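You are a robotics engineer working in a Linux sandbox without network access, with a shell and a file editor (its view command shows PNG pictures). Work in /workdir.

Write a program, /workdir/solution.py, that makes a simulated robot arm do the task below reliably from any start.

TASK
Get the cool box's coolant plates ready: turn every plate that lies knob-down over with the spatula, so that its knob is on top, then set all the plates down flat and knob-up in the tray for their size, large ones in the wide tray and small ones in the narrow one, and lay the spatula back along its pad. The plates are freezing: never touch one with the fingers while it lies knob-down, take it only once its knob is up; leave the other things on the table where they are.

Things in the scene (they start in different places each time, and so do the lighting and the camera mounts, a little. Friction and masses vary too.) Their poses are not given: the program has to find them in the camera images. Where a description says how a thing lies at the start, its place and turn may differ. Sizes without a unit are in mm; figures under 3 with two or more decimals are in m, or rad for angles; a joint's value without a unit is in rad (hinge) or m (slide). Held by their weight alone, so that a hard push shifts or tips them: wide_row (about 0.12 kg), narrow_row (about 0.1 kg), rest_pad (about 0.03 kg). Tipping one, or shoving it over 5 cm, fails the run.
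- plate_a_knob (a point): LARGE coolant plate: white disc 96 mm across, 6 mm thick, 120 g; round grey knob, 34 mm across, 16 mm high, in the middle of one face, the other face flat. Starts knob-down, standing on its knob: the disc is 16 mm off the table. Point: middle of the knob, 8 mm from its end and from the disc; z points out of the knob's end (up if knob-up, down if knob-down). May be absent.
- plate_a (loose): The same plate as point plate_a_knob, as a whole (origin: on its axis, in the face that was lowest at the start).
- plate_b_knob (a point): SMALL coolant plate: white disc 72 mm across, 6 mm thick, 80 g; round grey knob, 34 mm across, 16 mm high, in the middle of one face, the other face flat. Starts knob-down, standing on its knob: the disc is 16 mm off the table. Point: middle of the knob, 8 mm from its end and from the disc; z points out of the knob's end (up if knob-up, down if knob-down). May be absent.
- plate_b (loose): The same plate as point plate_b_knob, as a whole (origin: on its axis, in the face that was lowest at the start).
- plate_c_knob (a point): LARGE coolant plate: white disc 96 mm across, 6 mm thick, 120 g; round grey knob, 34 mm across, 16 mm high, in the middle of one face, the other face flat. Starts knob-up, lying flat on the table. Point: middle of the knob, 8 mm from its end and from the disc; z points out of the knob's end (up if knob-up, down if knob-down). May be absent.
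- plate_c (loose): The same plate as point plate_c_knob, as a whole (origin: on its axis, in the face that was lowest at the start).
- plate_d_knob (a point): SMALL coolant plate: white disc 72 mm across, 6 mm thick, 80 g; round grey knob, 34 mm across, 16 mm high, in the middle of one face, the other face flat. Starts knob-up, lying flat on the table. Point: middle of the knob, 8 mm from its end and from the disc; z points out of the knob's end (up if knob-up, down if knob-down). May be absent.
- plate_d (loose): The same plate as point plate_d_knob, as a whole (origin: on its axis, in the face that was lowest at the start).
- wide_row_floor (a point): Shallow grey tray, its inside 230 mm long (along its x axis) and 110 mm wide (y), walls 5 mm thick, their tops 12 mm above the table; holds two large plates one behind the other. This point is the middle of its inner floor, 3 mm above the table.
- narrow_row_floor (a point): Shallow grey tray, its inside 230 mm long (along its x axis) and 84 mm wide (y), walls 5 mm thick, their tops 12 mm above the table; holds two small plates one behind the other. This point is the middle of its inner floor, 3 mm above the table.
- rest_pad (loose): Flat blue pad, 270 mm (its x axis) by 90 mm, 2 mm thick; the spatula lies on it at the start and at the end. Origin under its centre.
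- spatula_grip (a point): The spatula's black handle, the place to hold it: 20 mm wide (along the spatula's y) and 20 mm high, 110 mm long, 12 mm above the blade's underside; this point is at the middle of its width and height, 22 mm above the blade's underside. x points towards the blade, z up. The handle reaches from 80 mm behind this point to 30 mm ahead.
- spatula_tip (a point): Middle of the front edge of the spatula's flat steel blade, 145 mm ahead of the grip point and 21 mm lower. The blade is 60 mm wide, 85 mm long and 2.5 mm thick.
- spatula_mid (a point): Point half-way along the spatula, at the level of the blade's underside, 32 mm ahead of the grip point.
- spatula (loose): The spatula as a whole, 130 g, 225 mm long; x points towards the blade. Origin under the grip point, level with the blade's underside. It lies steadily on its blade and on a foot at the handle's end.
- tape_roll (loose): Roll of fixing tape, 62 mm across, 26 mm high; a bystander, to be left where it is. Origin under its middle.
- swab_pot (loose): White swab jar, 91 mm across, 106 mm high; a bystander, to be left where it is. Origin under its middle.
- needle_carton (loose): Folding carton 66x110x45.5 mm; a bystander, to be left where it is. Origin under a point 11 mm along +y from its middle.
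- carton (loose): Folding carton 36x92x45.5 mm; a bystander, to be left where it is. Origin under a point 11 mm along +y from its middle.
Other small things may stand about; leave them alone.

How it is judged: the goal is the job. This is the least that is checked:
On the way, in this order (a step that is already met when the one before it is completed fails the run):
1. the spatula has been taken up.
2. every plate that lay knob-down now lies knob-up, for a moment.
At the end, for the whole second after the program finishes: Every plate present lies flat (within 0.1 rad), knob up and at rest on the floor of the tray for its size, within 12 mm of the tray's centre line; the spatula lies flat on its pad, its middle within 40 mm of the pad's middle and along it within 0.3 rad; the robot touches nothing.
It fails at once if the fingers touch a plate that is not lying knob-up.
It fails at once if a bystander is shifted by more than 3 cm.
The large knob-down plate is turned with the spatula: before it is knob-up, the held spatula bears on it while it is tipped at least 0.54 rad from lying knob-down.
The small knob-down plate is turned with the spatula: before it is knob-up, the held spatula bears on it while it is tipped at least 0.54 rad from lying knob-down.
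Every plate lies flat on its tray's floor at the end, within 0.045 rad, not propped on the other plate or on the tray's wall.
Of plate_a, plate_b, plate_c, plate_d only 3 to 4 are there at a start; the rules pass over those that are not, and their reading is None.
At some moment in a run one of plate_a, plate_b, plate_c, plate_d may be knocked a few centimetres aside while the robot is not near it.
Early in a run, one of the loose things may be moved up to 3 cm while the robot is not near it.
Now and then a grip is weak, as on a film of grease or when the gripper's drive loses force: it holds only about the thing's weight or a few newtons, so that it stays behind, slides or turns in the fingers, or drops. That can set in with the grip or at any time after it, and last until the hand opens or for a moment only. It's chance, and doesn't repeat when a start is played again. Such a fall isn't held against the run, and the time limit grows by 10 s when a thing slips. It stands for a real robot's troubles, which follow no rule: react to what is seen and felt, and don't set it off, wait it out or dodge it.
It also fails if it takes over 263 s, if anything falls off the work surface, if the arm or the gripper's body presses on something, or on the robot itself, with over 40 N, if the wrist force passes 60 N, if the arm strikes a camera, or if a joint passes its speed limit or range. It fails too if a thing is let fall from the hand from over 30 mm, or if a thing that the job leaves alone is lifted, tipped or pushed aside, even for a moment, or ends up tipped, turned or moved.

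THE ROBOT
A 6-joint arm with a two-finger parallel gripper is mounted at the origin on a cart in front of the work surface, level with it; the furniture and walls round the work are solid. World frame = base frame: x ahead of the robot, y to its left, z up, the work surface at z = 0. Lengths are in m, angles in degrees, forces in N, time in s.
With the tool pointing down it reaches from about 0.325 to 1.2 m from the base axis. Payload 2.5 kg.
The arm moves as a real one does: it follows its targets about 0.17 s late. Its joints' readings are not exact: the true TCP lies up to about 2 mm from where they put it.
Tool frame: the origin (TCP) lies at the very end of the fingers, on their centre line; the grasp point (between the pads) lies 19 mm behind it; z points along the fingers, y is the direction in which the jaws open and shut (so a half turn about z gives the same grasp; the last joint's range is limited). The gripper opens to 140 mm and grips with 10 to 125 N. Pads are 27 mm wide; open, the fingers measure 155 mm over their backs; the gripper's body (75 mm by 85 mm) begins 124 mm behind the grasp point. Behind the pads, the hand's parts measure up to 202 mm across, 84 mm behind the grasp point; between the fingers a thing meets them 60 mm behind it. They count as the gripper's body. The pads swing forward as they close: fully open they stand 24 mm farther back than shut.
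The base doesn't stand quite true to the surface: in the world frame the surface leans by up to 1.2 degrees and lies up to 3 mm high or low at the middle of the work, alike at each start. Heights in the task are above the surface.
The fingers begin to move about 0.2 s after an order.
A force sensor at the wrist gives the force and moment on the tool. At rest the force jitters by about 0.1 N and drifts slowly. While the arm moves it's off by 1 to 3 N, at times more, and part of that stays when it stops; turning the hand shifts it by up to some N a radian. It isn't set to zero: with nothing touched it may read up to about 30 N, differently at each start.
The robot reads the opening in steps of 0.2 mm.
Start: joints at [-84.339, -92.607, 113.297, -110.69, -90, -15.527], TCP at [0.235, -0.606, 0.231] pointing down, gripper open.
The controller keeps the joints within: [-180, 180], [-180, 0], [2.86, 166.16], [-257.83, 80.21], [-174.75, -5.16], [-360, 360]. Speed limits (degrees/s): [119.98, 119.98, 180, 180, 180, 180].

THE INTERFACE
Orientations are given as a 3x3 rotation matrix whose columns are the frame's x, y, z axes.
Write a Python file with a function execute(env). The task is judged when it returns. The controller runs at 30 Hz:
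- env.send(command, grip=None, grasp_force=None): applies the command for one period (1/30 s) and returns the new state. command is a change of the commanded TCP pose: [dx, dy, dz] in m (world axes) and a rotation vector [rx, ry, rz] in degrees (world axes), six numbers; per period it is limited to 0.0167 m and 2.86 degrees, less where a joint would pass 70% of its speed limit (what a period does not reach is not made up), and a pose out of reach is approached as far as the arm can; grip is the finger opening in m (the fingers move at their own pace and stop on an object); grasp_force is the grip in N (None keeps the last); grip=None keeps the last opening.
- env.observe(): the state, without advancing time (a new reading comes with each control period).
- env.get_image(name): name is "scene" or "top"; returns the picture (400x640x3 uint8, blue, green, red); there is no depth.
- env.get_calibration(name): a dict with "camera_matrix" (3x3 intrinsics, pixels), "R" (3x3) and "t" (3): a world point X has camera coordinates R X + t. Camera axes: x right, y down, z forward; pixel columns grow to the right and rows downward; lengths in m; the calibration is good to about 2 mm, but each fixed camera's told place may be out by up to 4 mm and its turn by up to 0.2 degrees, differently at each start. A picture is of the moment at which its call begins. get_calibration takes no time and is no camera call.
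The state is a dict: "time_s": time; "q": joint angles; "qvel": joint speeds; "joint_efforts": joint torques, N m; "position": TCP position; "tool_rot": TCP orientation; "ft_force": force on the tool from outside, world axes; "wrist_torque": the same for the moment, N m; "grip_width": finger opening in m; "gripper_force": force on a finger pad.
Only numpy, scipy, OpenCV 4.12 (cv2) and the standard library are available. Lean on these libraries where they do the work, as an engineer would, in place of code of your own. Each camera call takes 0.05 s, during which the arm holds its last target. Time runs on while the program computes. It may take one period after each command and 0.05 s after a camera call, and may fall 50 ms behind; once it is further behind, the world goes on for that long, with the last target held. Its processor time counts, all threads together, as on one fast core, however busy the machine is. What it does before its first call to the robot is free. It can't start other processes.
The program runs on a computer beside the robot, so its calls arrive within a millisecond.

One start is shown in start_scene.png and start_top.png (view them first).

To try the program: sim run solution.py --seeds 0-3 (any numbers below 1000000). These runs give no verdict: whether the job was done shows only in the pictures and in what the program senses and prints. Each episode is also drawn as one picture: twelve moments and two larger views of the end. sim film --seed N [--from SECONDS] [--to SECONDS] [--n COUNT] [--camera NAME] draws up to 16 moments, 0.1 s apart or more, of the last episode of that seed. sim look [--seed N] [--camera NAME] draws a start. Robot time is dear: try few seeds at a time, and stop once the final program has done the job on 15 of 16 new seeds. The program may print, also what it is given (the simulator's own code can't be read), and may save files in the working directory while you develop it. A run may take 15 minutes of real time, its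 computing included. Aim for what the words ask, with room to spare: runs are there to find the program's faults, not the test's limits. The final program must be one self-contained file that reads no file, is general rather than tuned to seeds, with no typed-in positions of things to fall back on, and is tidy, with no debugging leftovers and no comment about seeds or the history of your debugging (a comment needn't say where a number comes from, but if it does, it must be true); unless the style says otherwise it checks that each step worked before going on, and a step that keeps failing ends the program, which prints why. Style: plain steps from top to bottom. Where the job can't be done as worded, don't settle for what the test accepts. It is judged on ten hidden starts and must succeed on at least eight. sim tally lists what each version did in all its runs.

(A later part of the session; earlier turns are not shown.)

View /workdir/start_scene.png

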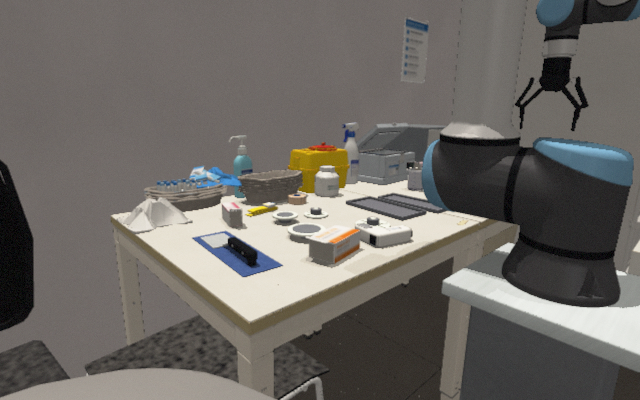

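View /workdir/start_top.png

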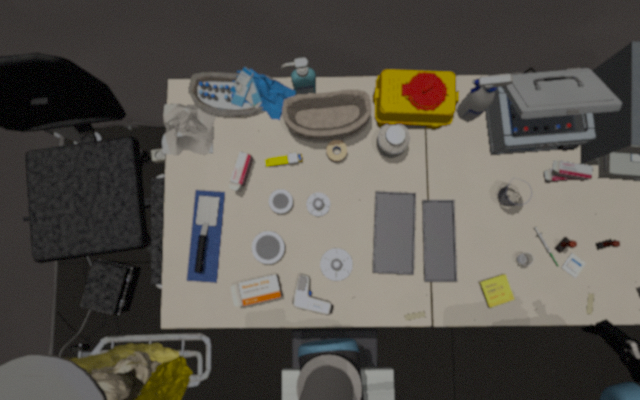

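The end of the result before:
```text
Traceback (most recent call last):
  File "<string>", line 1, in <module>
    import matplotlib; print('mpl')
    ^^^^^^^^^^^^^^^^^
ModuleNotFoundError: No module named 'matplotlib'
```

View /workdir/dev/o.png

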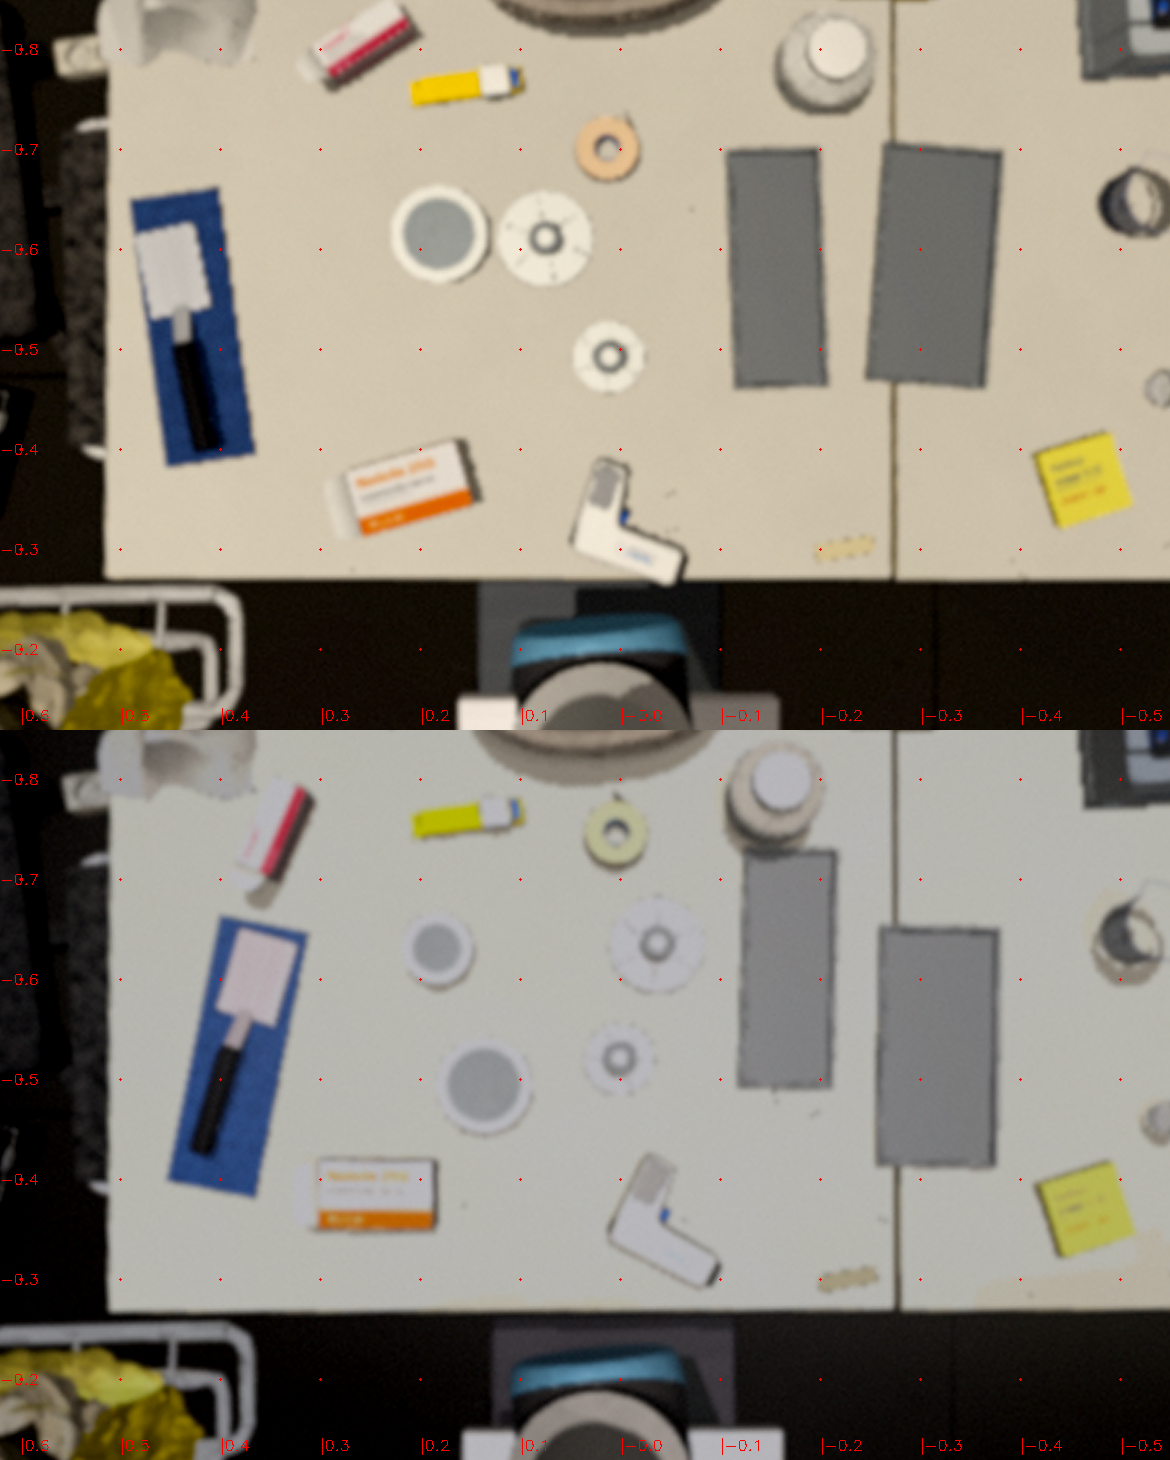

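```bash
cd /workdir; cat > probe.py <<'E'
import numpy as np, cv2, pickle, os, time
from scipy.spatial.transform import Rotation as Ro
def tool(yaw): return Ro.from_euler('z',yaw,degrees=True).as_matrix()@np.diag([1,-1,-1.])
def execute(env):
    s=env.observe(); C={'p':s['position'].copy(),'R':s['tool_rot'].copy()}; log=[]
    def step(p,R,**k):
        s=env.send(np.r_[p-C['p'],Ro.from_matrix(R@C['R'].T).as_rotvec(degrees=True)],**k); C['p'],C['R']=p,R
        log.append(np.r_[s['time_s'],p,s['position'],s['ft_force'],s['wrist_torque']]); return s
    def move(p,yaw=0,v=.25):
        p=np.array(p,float);p0,R0=C['p'],C['R'];rv=Ro.from_matrix(tool(yaw)@R0.T).as_rotvec()
        n=int(30*max(np.linalg.norm(p-p0)/v,np.linalg.norm(rv)/.8,.4))
        for i in range(1,n+1):
            u=(1-np.cos(np.pi*i/n))/2; step(p0+u*(p-p0),Ro.from_rotvec(rv*u).as_matrix()@R0,grip=0.)
        for i in range(12): s=step(C['p'],C['R'])
        return s
    ims=[]
    s=move([.3,-.3,.2]); ims.append(env.get_image('top'))
    move([.45,-.1,.2])
    for k,xy in enumerate([(.4,-.1),(.35,-.33),(.68,-.06),(.7,.27),(.5,.3),(.32,.4)]):
        move([*xy,.12]); s=move([*xy,.02]); f0=s['ft_force']
        for i in range(150):
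            s=step(C['p']-[0,0,.010/30],C['R'])
            if k==0: print(np.round([C['p'][2]*1000,s['position'][2]*1000,*(s['ft_force']-f0)],2))
            if s['ft_force'][2]-f0[2]>3: break
        print('touch',s['position'],s['ft_force']-f0,s['grip_width'])
        pp=s['position']+[0,0,.001]
        for i in range(10):
            s=step(pp,C['R'])
            if k==0: print(np.round([C['p'][2]*1000,s['position'][2]*1000,*(s['ft_force']-f0)],2))
        move([*xy,.12]); ims.append(env.get_image('top'))
    move([.33,.42,.2]); ims.append(env.get_image('top'))
    cv2.imwrite('/workdir/dev/v.png',np.vstack([np.hstack(ims[i:i+2]) for i in (0,2,4,6)]))
    np.save('/workdir/dev/log.npy',log)
E
sim run probe.py --seeds 0
```

View /workdir/dev/v.png

```text
seed 0: ran (39.2 s)
  peaks (forces smoothed over 0.04 s; joint_speed as a share of its limit): {'wrist_N': 46.28, 'joint_speed': 0.44}
  printed:
    [ 1.967e+01  2.025e+01  2.000e-02 -5.000e-02  6.000e-02]
    [19.33 20.16 -0.1  -0.21  0.15]
    [19.   20.04 -0.18 -0.16  0.21]
    [18.67 19.93 -0.11 -0.15  0.1 ]
    [18.33 19.69 -0.31 -0.12  0.15]
    [18.   19.46 -0.5  -0.25 -0.09]
    [17.67 19.19 -0.13 -0.47  0.04]
    [17.33 18.89  0.06 -0.4   0.31]
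    [17.   18.59 -0.18 -0.58  0.35]
    [16.67 18.28  0.09 -0.3   0.07]
    [ 1.633e+01  1.794e+01  1.000e-02 -1.800e-01 -1.100e-01]
    [ 1.600e+01  1.765e+01 -1.000e-02  0.000e+00  4.200e-01]
    [15.67 17.31 -0.08  0.03  0.22]
    [15.33 16.98 -0.15  0.07 -0.1 ]
    [15.   16.62 -0.16 -0.19  0.29]
    [14.67 16.31 -0.16 -0.3   0.22]
    [14.33 15.99 -0.32 -0.37  0.46]
    [14.   15.62 -0.06 -0.09  0.54]
    [13.67 15.33 -0.17 -0.13  0.32]
    [13.33 14.99 -0.21  0.02  0.31]
    [13.   14.65 -0.31 -0.06  0.37]
    [ 1.267e+01  1.430e+01  1.500e-01 -1.000e-02  4.400e-01]
    [12.33 13.99  0.05 -0.4   0.26]
    [12.   13.64  0.05 -0.34  0.28]
    [11.67 13.3   0.04 -0.42  0.35]
    [11.33 12.97  0.03 -0.19  0.25]
    [11.   12.66 -0.   -0.17  0.12]
    [10.67 12.32  0.   -0.3   0.45]
    [10.33 11.98  0.16 -0.21  0.37]
    [10.   11.66  0.29 -0.18  0.29]
    [ 9.67 11.31  0.07 -0.08  0.38]
    [ 9.33 10.98 -0.08  0.04  0.31]
    [ 9.   10.63 -0.07 -0.1   0.25]
    [ 8.67 10.32 -0.02  0.16  0.03]
    [ 8.33  9.99 -0.17  0.07  0.12]
    [ 8.    9.64 -0.11 -0.04  0.24]
    [ 7.67  9.34 -0.14 -0.1   0.39]
    [ 7.33  8.97 -0.1  -0.52  0.28]
    [ 7.    8.66 -0.26 -0.2   0.21]
    [ 6.67  8.3  -0.4  -0.15  0.1 ]
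    [ 6.33  7.98 -0.27 -0.29  0.31]
    [ 6.    7.67 -0.11 -0.1   0.37]
    [ 5.67  7.32 -0.03 -0.15  0.19]
    [ 5.33  7.   -0.3  -0.01  0.01]
    [ 5.    6.64 -0.08  0.    0.13]
    [ 4.67  6.3  -0.31 -0.18  0.22]
    [ 4.33  5.97 -0.4  -0.35  0.08]
    [ 4.    5.66 -0.36 -0.38  0.13]
    [ 3.67  5.32 -0.23 -0.25  0.19]
    [ 3.33  5.   -0.14  0.03  0.19]
    [ 3.    4.63  0.08 -0.17  0.12]
    [ 2.67  4.31  0.31 -0.12  0.32]
    [ 2.33  3.97  0.05 -0.21  0.39]
    [ 2.    3.63 -0.   -0.1   0.3 ]
    [ 1.67  3.3  -0.25 -0.14  0.13]
    [ 1.33  2.97 -0.06 -0.14  0.08]
    [ 1.    2.65  0.16 -0.13  0.43]
    [ 0.67  2.3  -0.01 -0.01  0.45]
    [ 0.33  1.95 -0.4  -0.04  0.4 ]
    [-0.    1.66 -0.21 -0.04  0.39]
    [-0.33  1.3  -0.09 -0.04  0.34]
    [-0.67  1.   -0.18 -0.13  0.2 ]
    [-1.    0.65 -0.08 -0.33  0.33]
    [-1.33  0.33 -0.01 -0.07  0.23]
    [-1.67 -0.03 -0.21  0.07  0.35]
    [-2.   -0.35 -0.02  0.13  0.47]
    [-2.33 -0.64 -6.21  3.7  17.99]
    touch [ 0.40006526 -0.10006258 -0.00064042] [-6.20818783  3.69593427 17.98983675] 0.0
    [  0.36  -0.8  -17.26  10.96  43.28]
    [  0.36  -0.8  -21.64  14.68  52.08]
    [  0.36  -0.68 -11.67   8.34  26.21]
    [ 0.36 -0.51 -3.76  2.64  6.7 ]
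    [ 0.36 -0.34  0.13 -0.03  0.32]
    [ 0.36 -0.14 -0.02 -0.15  0.29]
    [ 0.36 -0.02 -0.22 -0.05  0.19]
    [ 0.36  0.13 -0.01 -0.05  0.24]
    [ 0.36  0.21  0.06 -0.06  0.13]
    [ 0.36  0.26  0.03 -0.14  0.14]
    touch [ 0.35002585 -0.33007238 -0.00231516] [-1.1021896   2.40063954 10.30571317] 0.0
    touch [ 0.68003413 -0.06002651 -0.00465856] [-4.02759479  1.02387987 10.88034259] 0.0
    touch [ 0.70003466  0.26997116 -0.0013367 ] [-2.60673203 -0.37496115  8.23049145] 0.0
    touch [0.50005594 0.29999955 0.00206878] [-6.59206155 -1.36432028 15.98590416] 0.0
    touch [0.32003111 0.40001206 0.00601744] [-4.38374592 -1.56240869 12.97348151] 0.0
seed 0 drawn, picture: /workdir/pics/film_9_0.png
1 run
```

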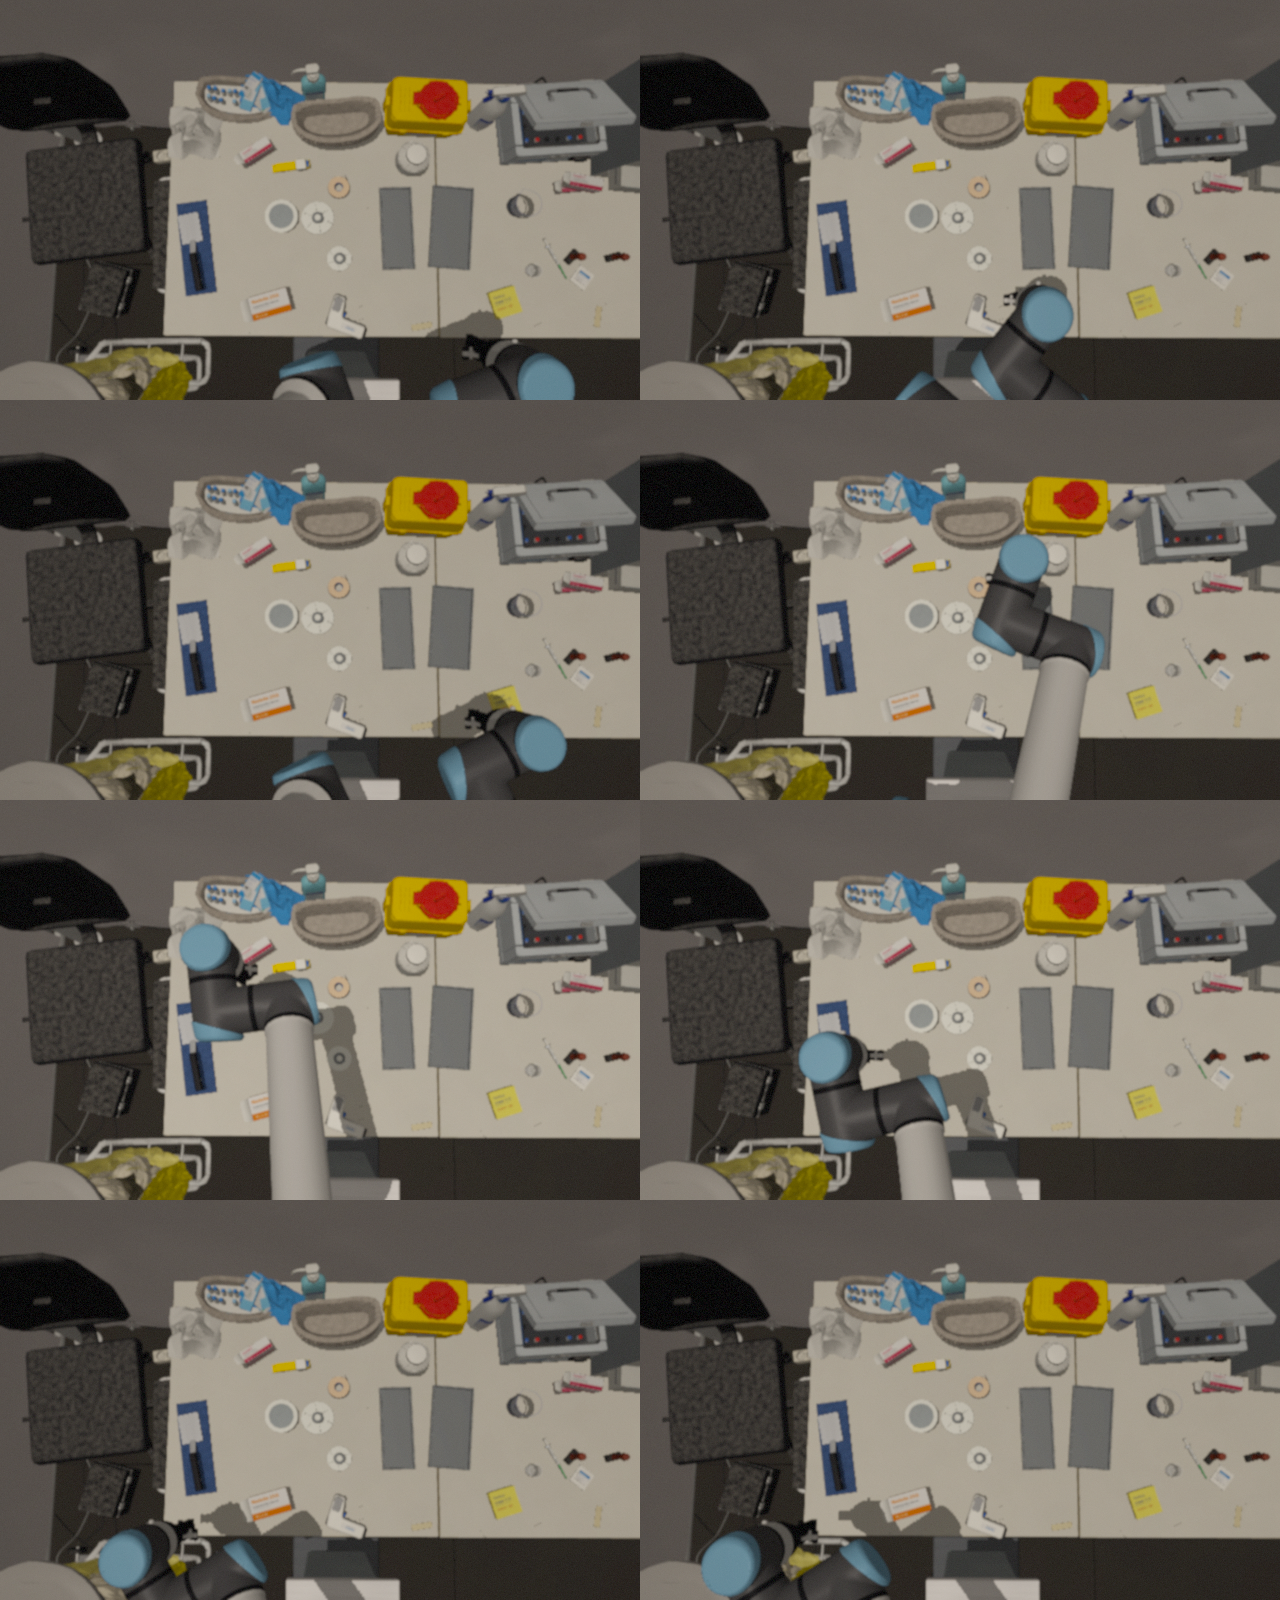

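```bash
cd /workdir; cat > probe2.py <<'E'
import numpy as np, pickle, time
def execute(env):
    d={}
    d['top']=[env.get_image('top') for _ in range(3)]; d['top_c']=env.get_calibration('top')
    n=time.time_ns(); print(n)
    pickle.dump(d,open('/workdir/dev/q%d.pkl'%n,'wb'))
E
sim run probe2.py --seeds 8-35 > dev/out.txt; python3 - <<'E'
import re,os,numpy as np
t=open('dev/out.txt').read()
for s,n in re.findall(r'seed (\d+): ran.*?printed:\s+(\d+)',t,re.S): os.rename(f'dev/q{n}.pkl',f'dev/start{s}.pkl')
P=np.array([[.4,-.1,-.5],[.35,-.33,-2.22],[.68,-.06,-4.55],[.7,.27,-1.26],[.5,.3,2.2],[.32,.4,6.13]])
A=np.c_[np.ones(6),P[:,:2]];c=np.linalg.lstsq(A,P[:,2])[0];print(c,A@c-P[:,2])
L=np.load('dev/log.npy');np.set_printoptions(precision=3,suppress=True,linewidth=160)
print(L[0:330:6,[0,4,5,6,7,8,9,10,11,12]])
E
cat > dev/z.py <<'E'
import pickle,cv2,numpy as np,sys
sys.path.insert(0,'dev');from o import ortho
T=[]
for s in range(8,36):
    d=pickle.load(open(f'dev/start{s}.pkl','rb'))
    T.append(cv2.resize(ortho(np.mean(d['top'],0).astype('f4'),d['top_c'],0)[:600,80:1050].clip(0,255).astype('u1'),None,fx=.48,fy=.48,interpolation=cv2.INTER_AREA))
cv2.imwrite('dev/o.png',np.vstack([np.hstack(T[i:i+4]) for i in range(0,28,4)]))
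d=pickle.load(open(f'dev/start0.pkl','rb'))
o=ortho(np.mean(d['top'],0).astype('f4'),d['top_c'],0)
cv2.imwrite('dev/z.png',cv2.resize(np.clip((o[160:480,110:850]-10)*1.3,0,255).astype('u1'),None,fx=2.5,fy=2.5))
E
python3 dev/z.py
```

View /workdir/dev/o.png

View /workdir/dev/z.png

```text
[  6.88891317 -15.8353488   10.79333318] [-0.02455967  0.00474114  0.023276   -0.02163103  0.00923873  0.00893483]
[[  0.033   0.235  -0.606   0.231   3.999   7.615 -12.718   0.247  -0.011   0.065]
 [  0.233   0.236  -0.602   0.231   3.058   6.676 -13.221   0.107   0.018   0.072]
 [  0.433   0.241  -0.58    0.229   3.316   6.019 -11.988   0.103   0.031   0.058]
 [  0.633   0.25   -0.536   0.224   2.429   8.177 -13.498   0.129   0.024   0.06 ]
 [  0.833   0.263  -0.478   0.219   1.033   6.393 -12.661   0.162   0.017   0.05 ]
 [  1.033   0.276  -0.415   0.212   2.793   8.44  -11.668   0.193  -0.015   0.034]
 [  1.233   0.288  -0.359   0.206   2.245   8.284 -12.921   0.241  -0.033   0.015]
 [  1.433   0.296  -0.32    0.202   2.414   6.839 -13.238   0.256  -0.056   0.008]
 [  1.633   0.299  -0.303   0.2     1.951   7.221 -12.313   0.195  -0.044   0.003]
 [  1.833   0.3    -0.3     0.2     1.776   6.672 -12.836   0.12   -0.031  -0.003]
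 [  2.083   0.3    -0.299   0.2     1.097   5.844 -12.781   0.009   0.057   0.001]
 [  2.283   0.313  -0.283   0.2     1.471   6.281 -12.261  -0.065   0.106   0.005]
 [  2.483   0.348  -0.238   0.2     0.624   5.786 -12.95    0.016   0.045   0.001]
 [  2.683   0.392  -0.179   0.2     1.775   7.19  -13.608   0.152  -0.058   0.001]
 [  2.883   0.43   -0.128   0.2     2.648   6.623 -12.459   0.277  -0.147   0.004]
 [  3.083   0.447  -0.104   0.2     2.7     8.139 -12.38    0.24   -0.109   0.004]
 [  3.283   0.45   -0.1     0.2     1.753   6.635 -12.658   0.133  -0.028  -0.   ]
 [  3.483   0.449  -0.1     0.199   2.716   7.123 -11.185   0.124  -0.175   0.003]
 [  3.683   0.429  -0.101   0.166   2.067   6.171 -11.91    0.102  -0.062  -0.005]
 [  3.883   0.404  -0.1     0.127   1.273   6.636 -14.406   0.133   0.112  -0.   ]
 [  4.083   0.4    -0.1     0.121   1.664   6.499 -12.831   0.113  -0.01   -0.009]
 [  4.283   0.4    -0.1     0.118   1.732   6.689 -10.594   0.126  -0.012   0.011]
 [  4.483   0.401  -0.101   0.077   1.732   7.228 -13.13    0.121  -0.027   0.001]
 [  4.683   0.4    -0.1     0.029   1.213   5.492 -14.134   0.131  -0.014  -0.01 ]
 [  4.883   0.4    -0.1     0.021   1.763   6.493 -12.726   0.119  -0.021  -0.006]
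 [  5.083   0.4    -0.1     0.02    1.669   6.635 -12.769   0.122  -0.022   0.002]
 [  5.283   0.4    -0.1     0.018   1.865   6.479 -12.793   0.118  -0.02    0.001]
 [  5.483   0.4    -0.1     0.016   1.614   6.478 -12.648   0.122  -0.037  -0.001]
 [  5.683   0.4    -0.1     0.014   1.926   6.771 -12.429   0.118  -0.023   0.003]
 [  5.883   0.4    -0.1     0.012   1.78    6.479 -12.42    0.122  -0.028  -0.006]
 [  6.083   0.4    -0.1     0.01    1.759   6.94  -12.832   0.128  -0.017   0.006]
 [  6.283   0.4    -0.1     0.008   1.38    6.632 -12.767   0.123  -0.022   0.014]
 [  6.483   0.4    -0.1     0.006   1.468   6.599 -12.65    0.119  -0.013  -0.001]
 [  6.683   0.4    -0.1     0.004   2.085   6.657 -12.54    0.123  -0.035   0.001]
 [  6.883   0.4    -0.1     0.002   1.767   6.769 -12.414   0.113  -0.023   0.006]
 [  7.083   0.4    -0.1     0.      1.766   6.709 -12.633   0.122  -0.013   0.006]
 [  7.283   0.4    -0.1    -0.001  -9.891  15.121  13.346   3.179   4.436  -0.054]
 [  7.483   0.4    -0.1     0.      1.838   6.724 -12.731   0.113  -0.027  -0.004]
 [  7.683   0.4    -0.1     0.004   0.83    6.685 -15.004   0.123  -0.017   0.011]
 [  7.883   0.401  -0.101   0.052   2.089   7.762 -12.031   0.105  -0.042  -0.007]
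 [  8.083   0.401  -0.101   0.107   1.797   7.177  -9.988   0.123  -0.024   0.014]
 [  8.283   0.4    -0.1     0.119   1.781   6.7   -12.588   0.132  -0.006   0.005]
 [  8.533   0.4    -0.1     0.12    1.784   7.345 -12.819   0.204  -0.036   0.007]
 [  8.733   0.397  -0.117   0.12    2.935   8.549 -12.006   0.358  -0.074   0.   ]
 [  8.933   0.386  -0.169   0.12   -0.176   7.592 -12.051   0.245  -0.054   0.01 ]
 [  9.133   0.371  -0.242   0.12    2.266   5.446 -11.742   0.05   -0.01    0.012]
 [  9.333   0.357  -0.302   0.12    2.068   4.792 -13.368  -0.119   0.005  -0.002]
 [  9.533   0.351  -0.327   0.12    1.777   5.957 -13.023   0.002  -0.     -0.001]
 [  9.733   0.35   -0.33    0.12    1.684   6.537 -12.754   0.106  -0.024  -0.006]
 [  9.933   0.35   -0.33    0.116   1.15    7.224 -10.409   0.122  -0.016   0.008]
 [ 10.133   0.351  -0.331   0.066   2.249   7.207 -15.268   0.1    -0.034  -0.   ]
 [ 10.333   0.35   -0.33    0.026   2.065   6.394 -14.385   0.103  -0.033  -0.008]
 [ 10.533   0.35   -0.33    0.021   1.83    6.662 -12.729   0.114  -0.029   0.001]
 [ 10.733   0.35   -0.33    0.02    1.804   6.523 -12.593   0.115  -0.023   0.014]
 [ 10.933   0.35   -0.33    0.018   1.81    6.432 -12.811   0.127  -0.02    0.005]]
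```

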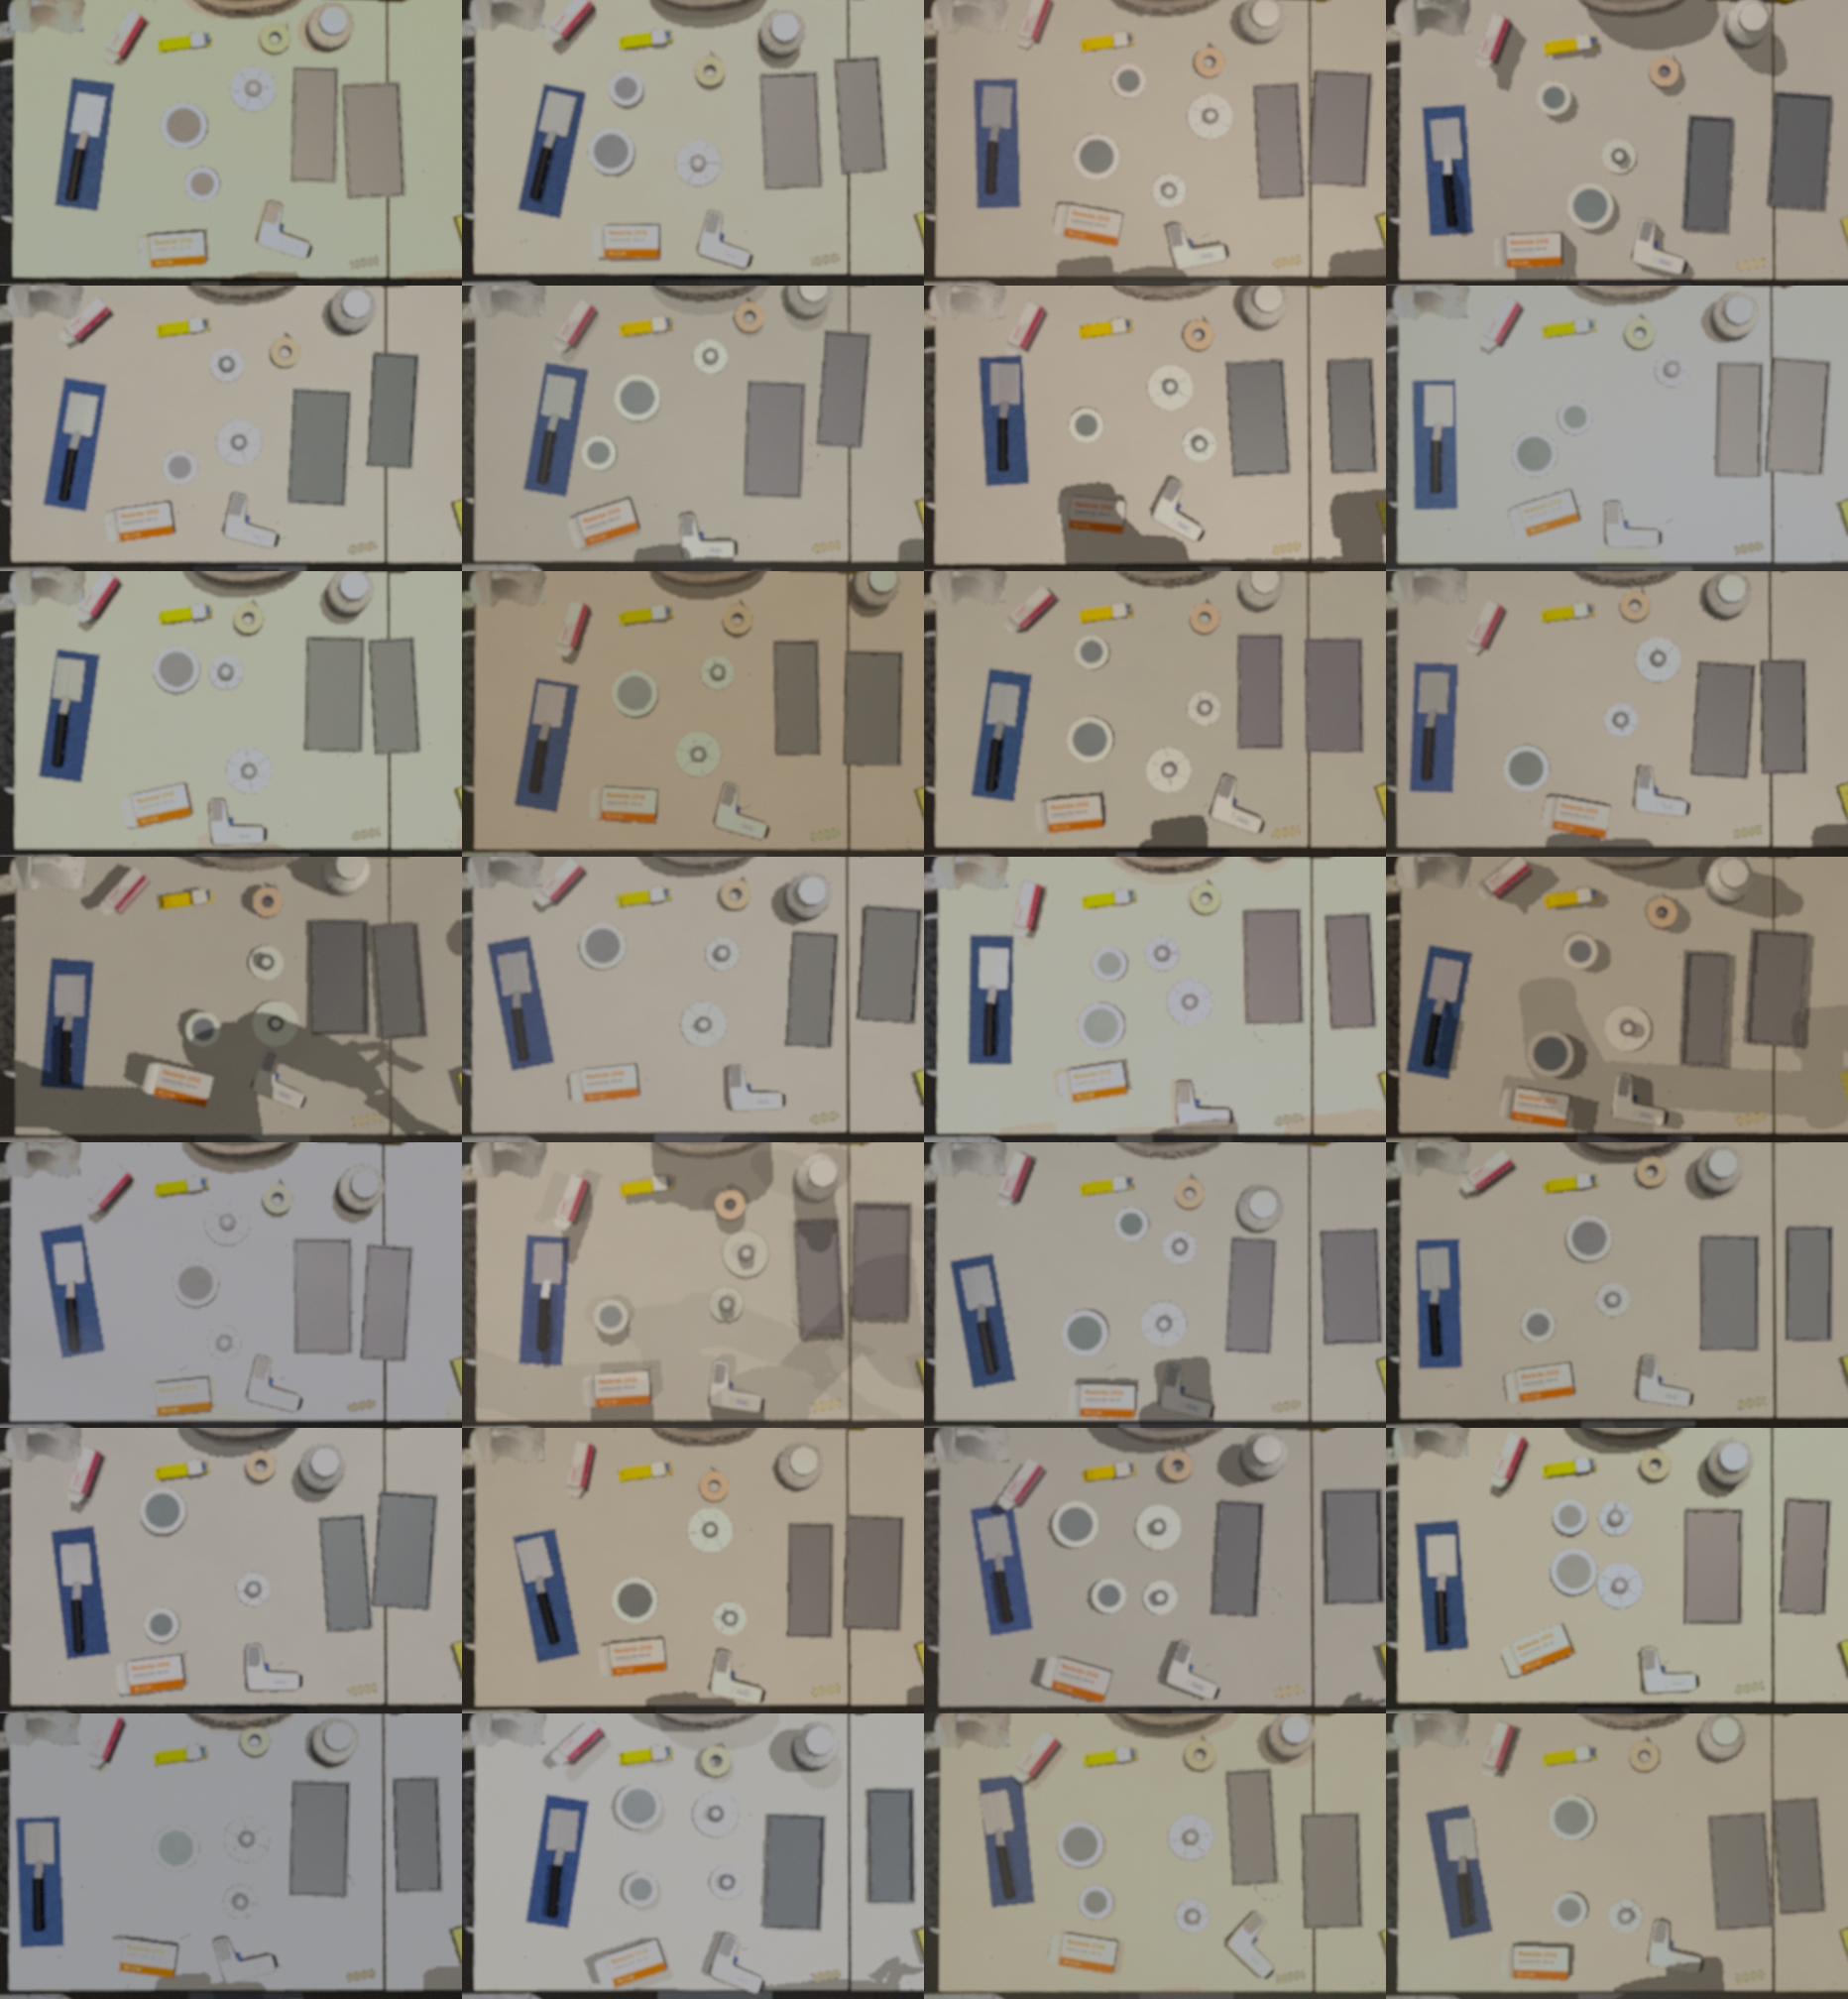

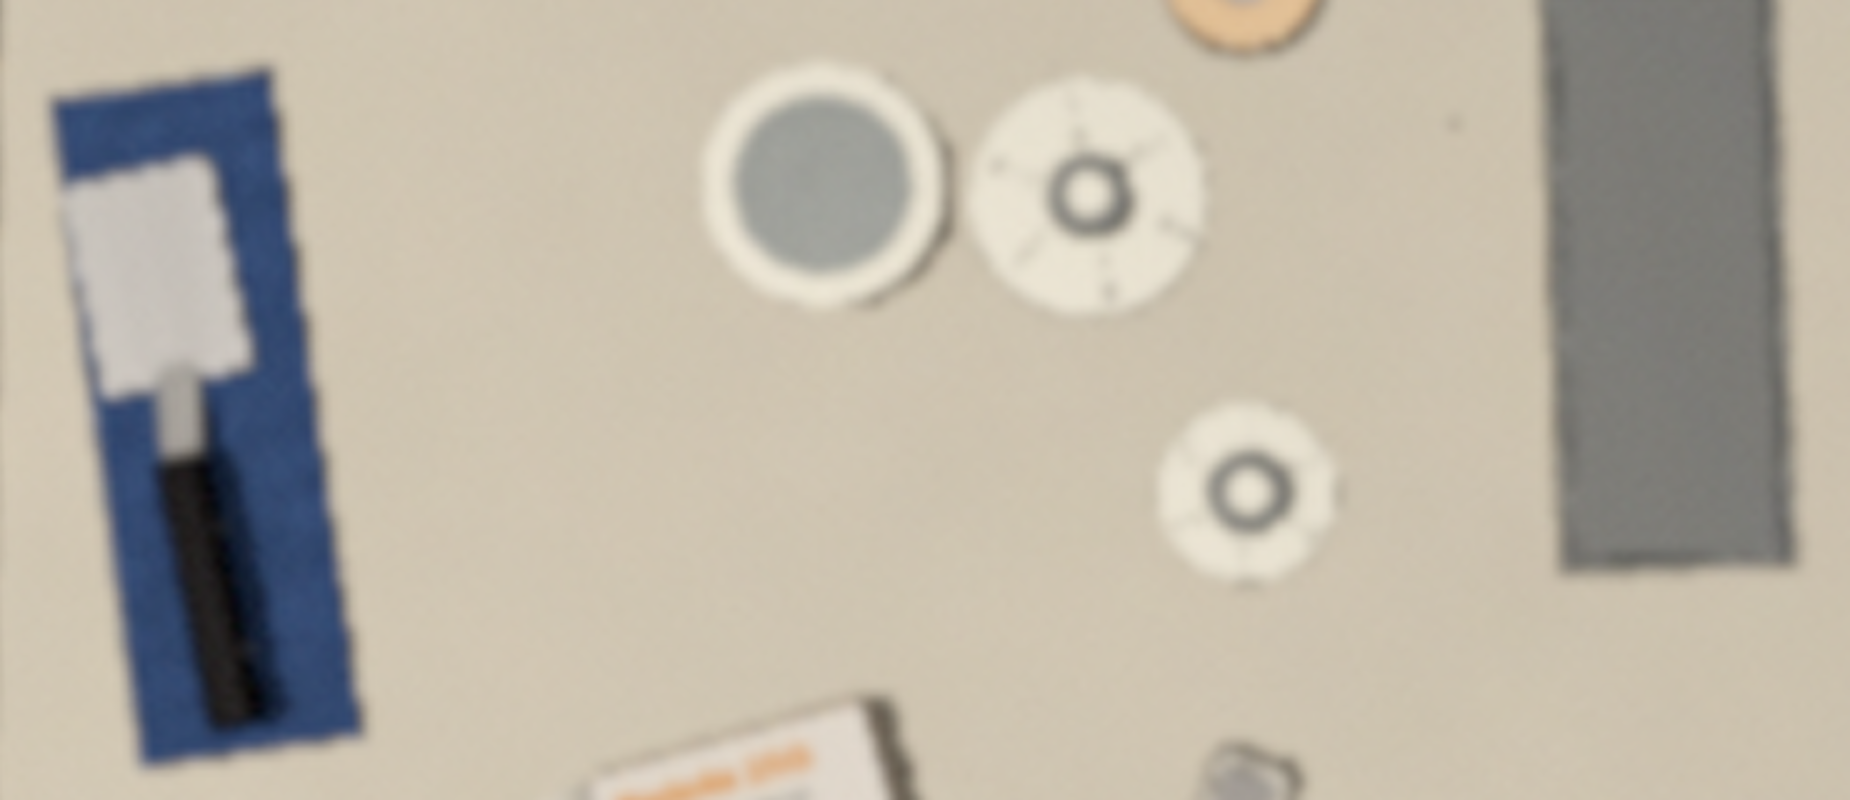

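```bash
cd /workdir; cat > dev/z.py <<'E'
import pickle,cv2,numpy as np,sys
sys.path.insert(0,'dev');from o import ortho
T=[]
for s in (20,23,25,11,32,24,15,22):
    d=pickle.load(open(f'dev/start{s}.pkl','rb'))
    o=ortho(np.mean(d['top'],0).astype('f4'),d['top_c'],0.01)[80:480,110:1050]
    o=np.log(o.clip(8,255)); lo,hi=np.percentile(o,[.5,99.9]); 
    T.append((((o-lo)/(hi-lo)).clip(0,1)**1.6*255).astype('u1'))
cv2.imwrite('dev/o.png',np.vstack([np.hstack(T[i:i+2]) for i in range(0,8,2)]))
E
python3 dev/z.py
```

View /workdir/dev/o.png

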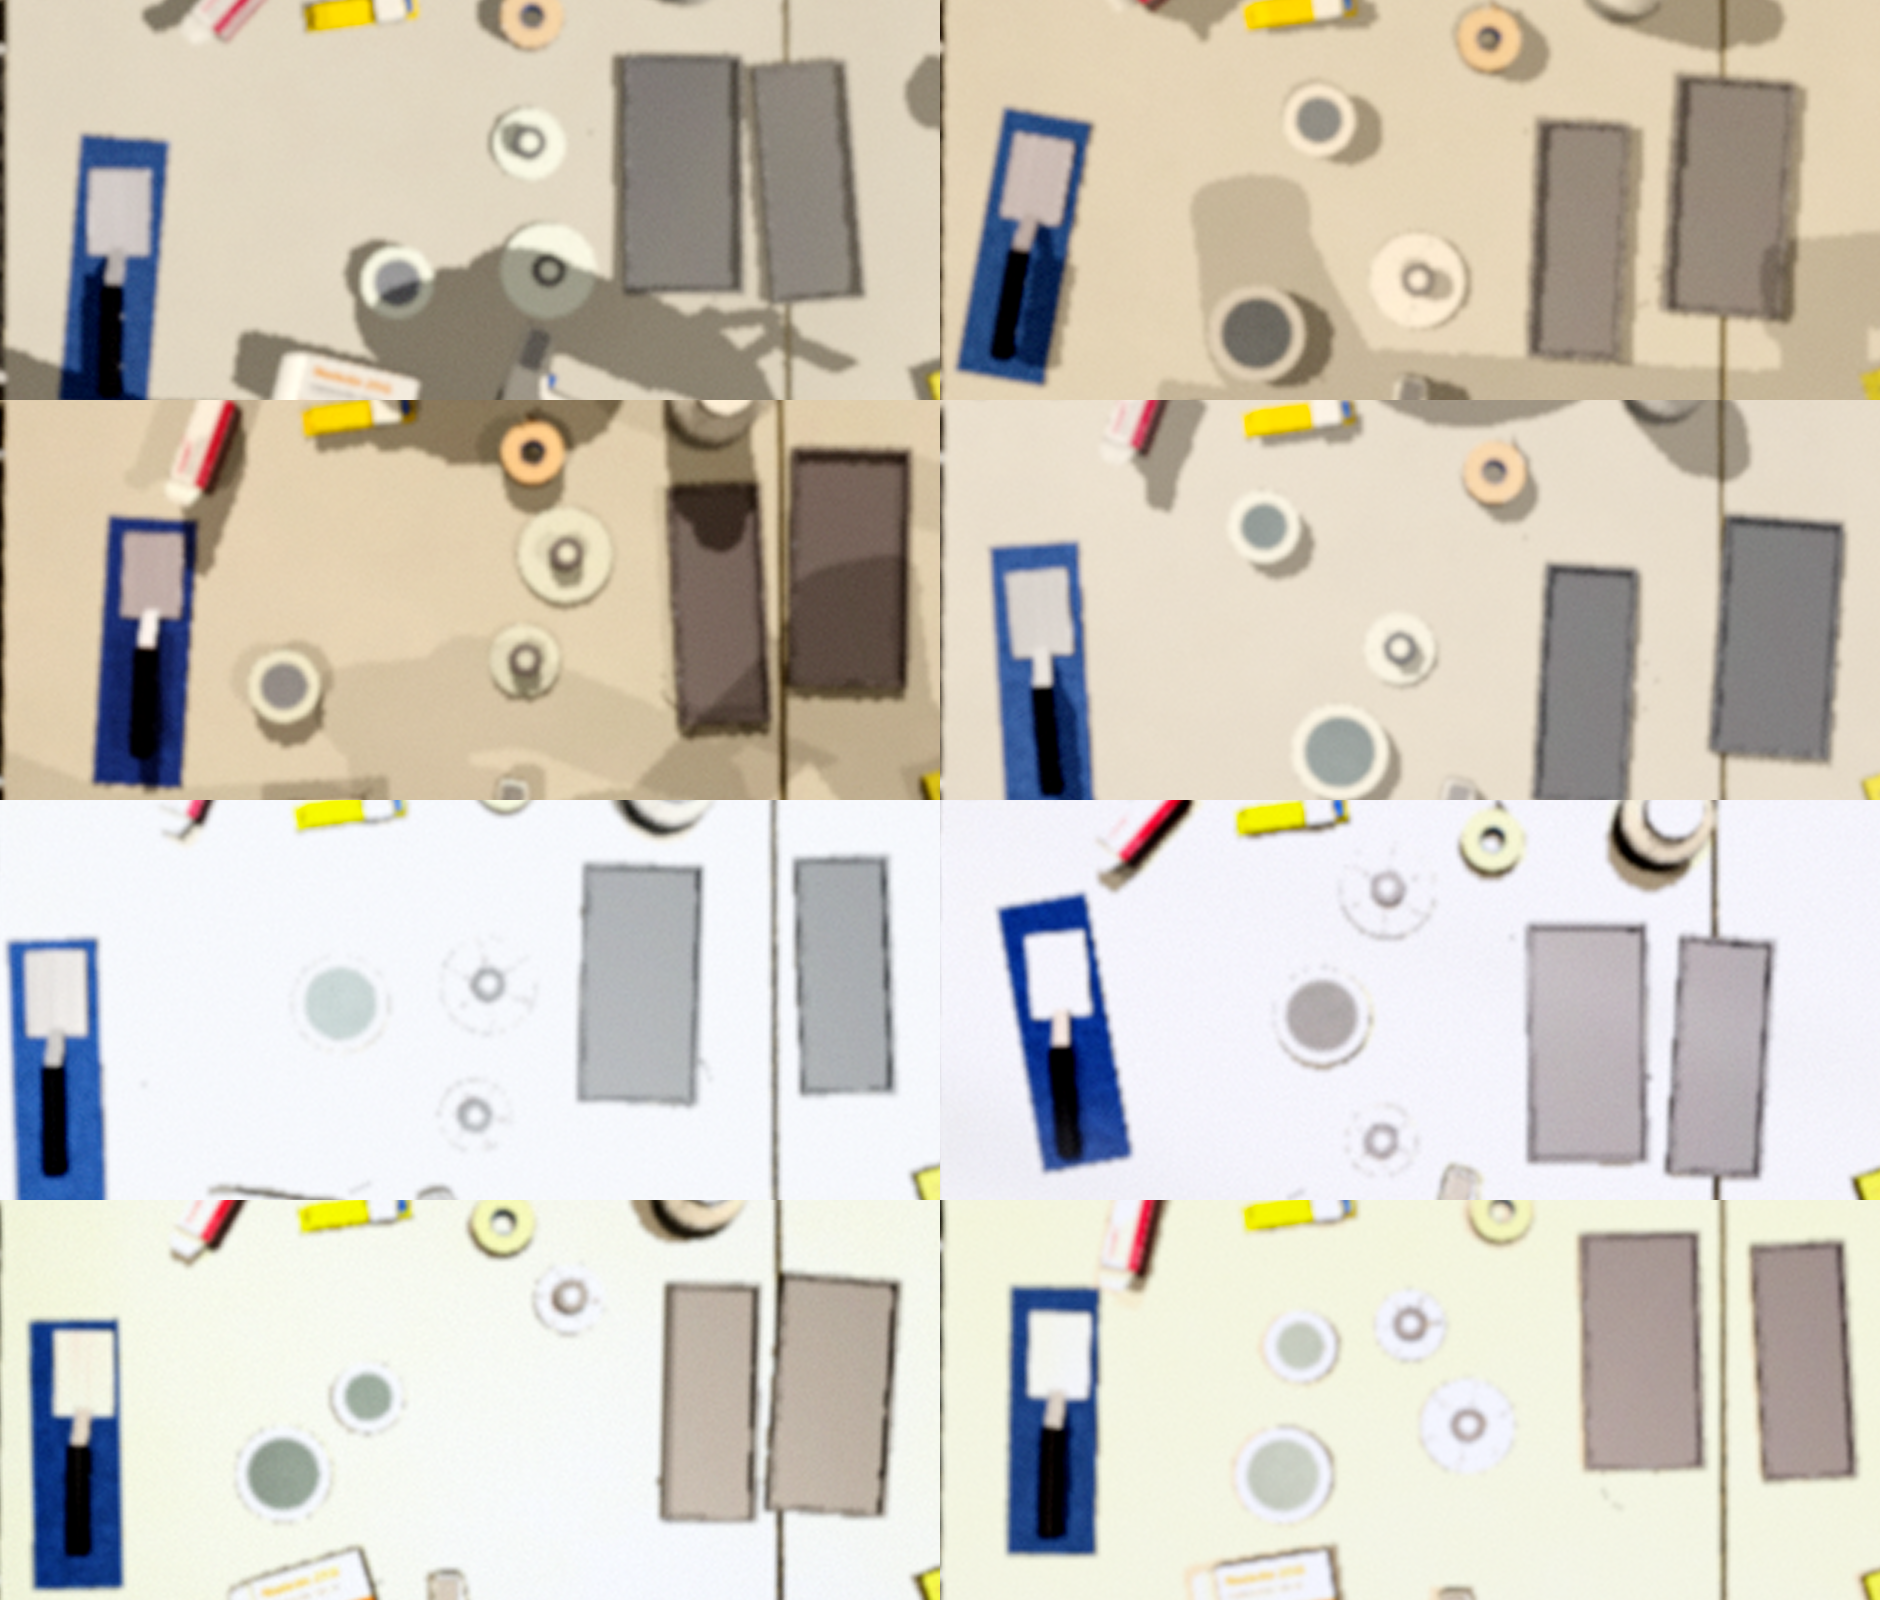

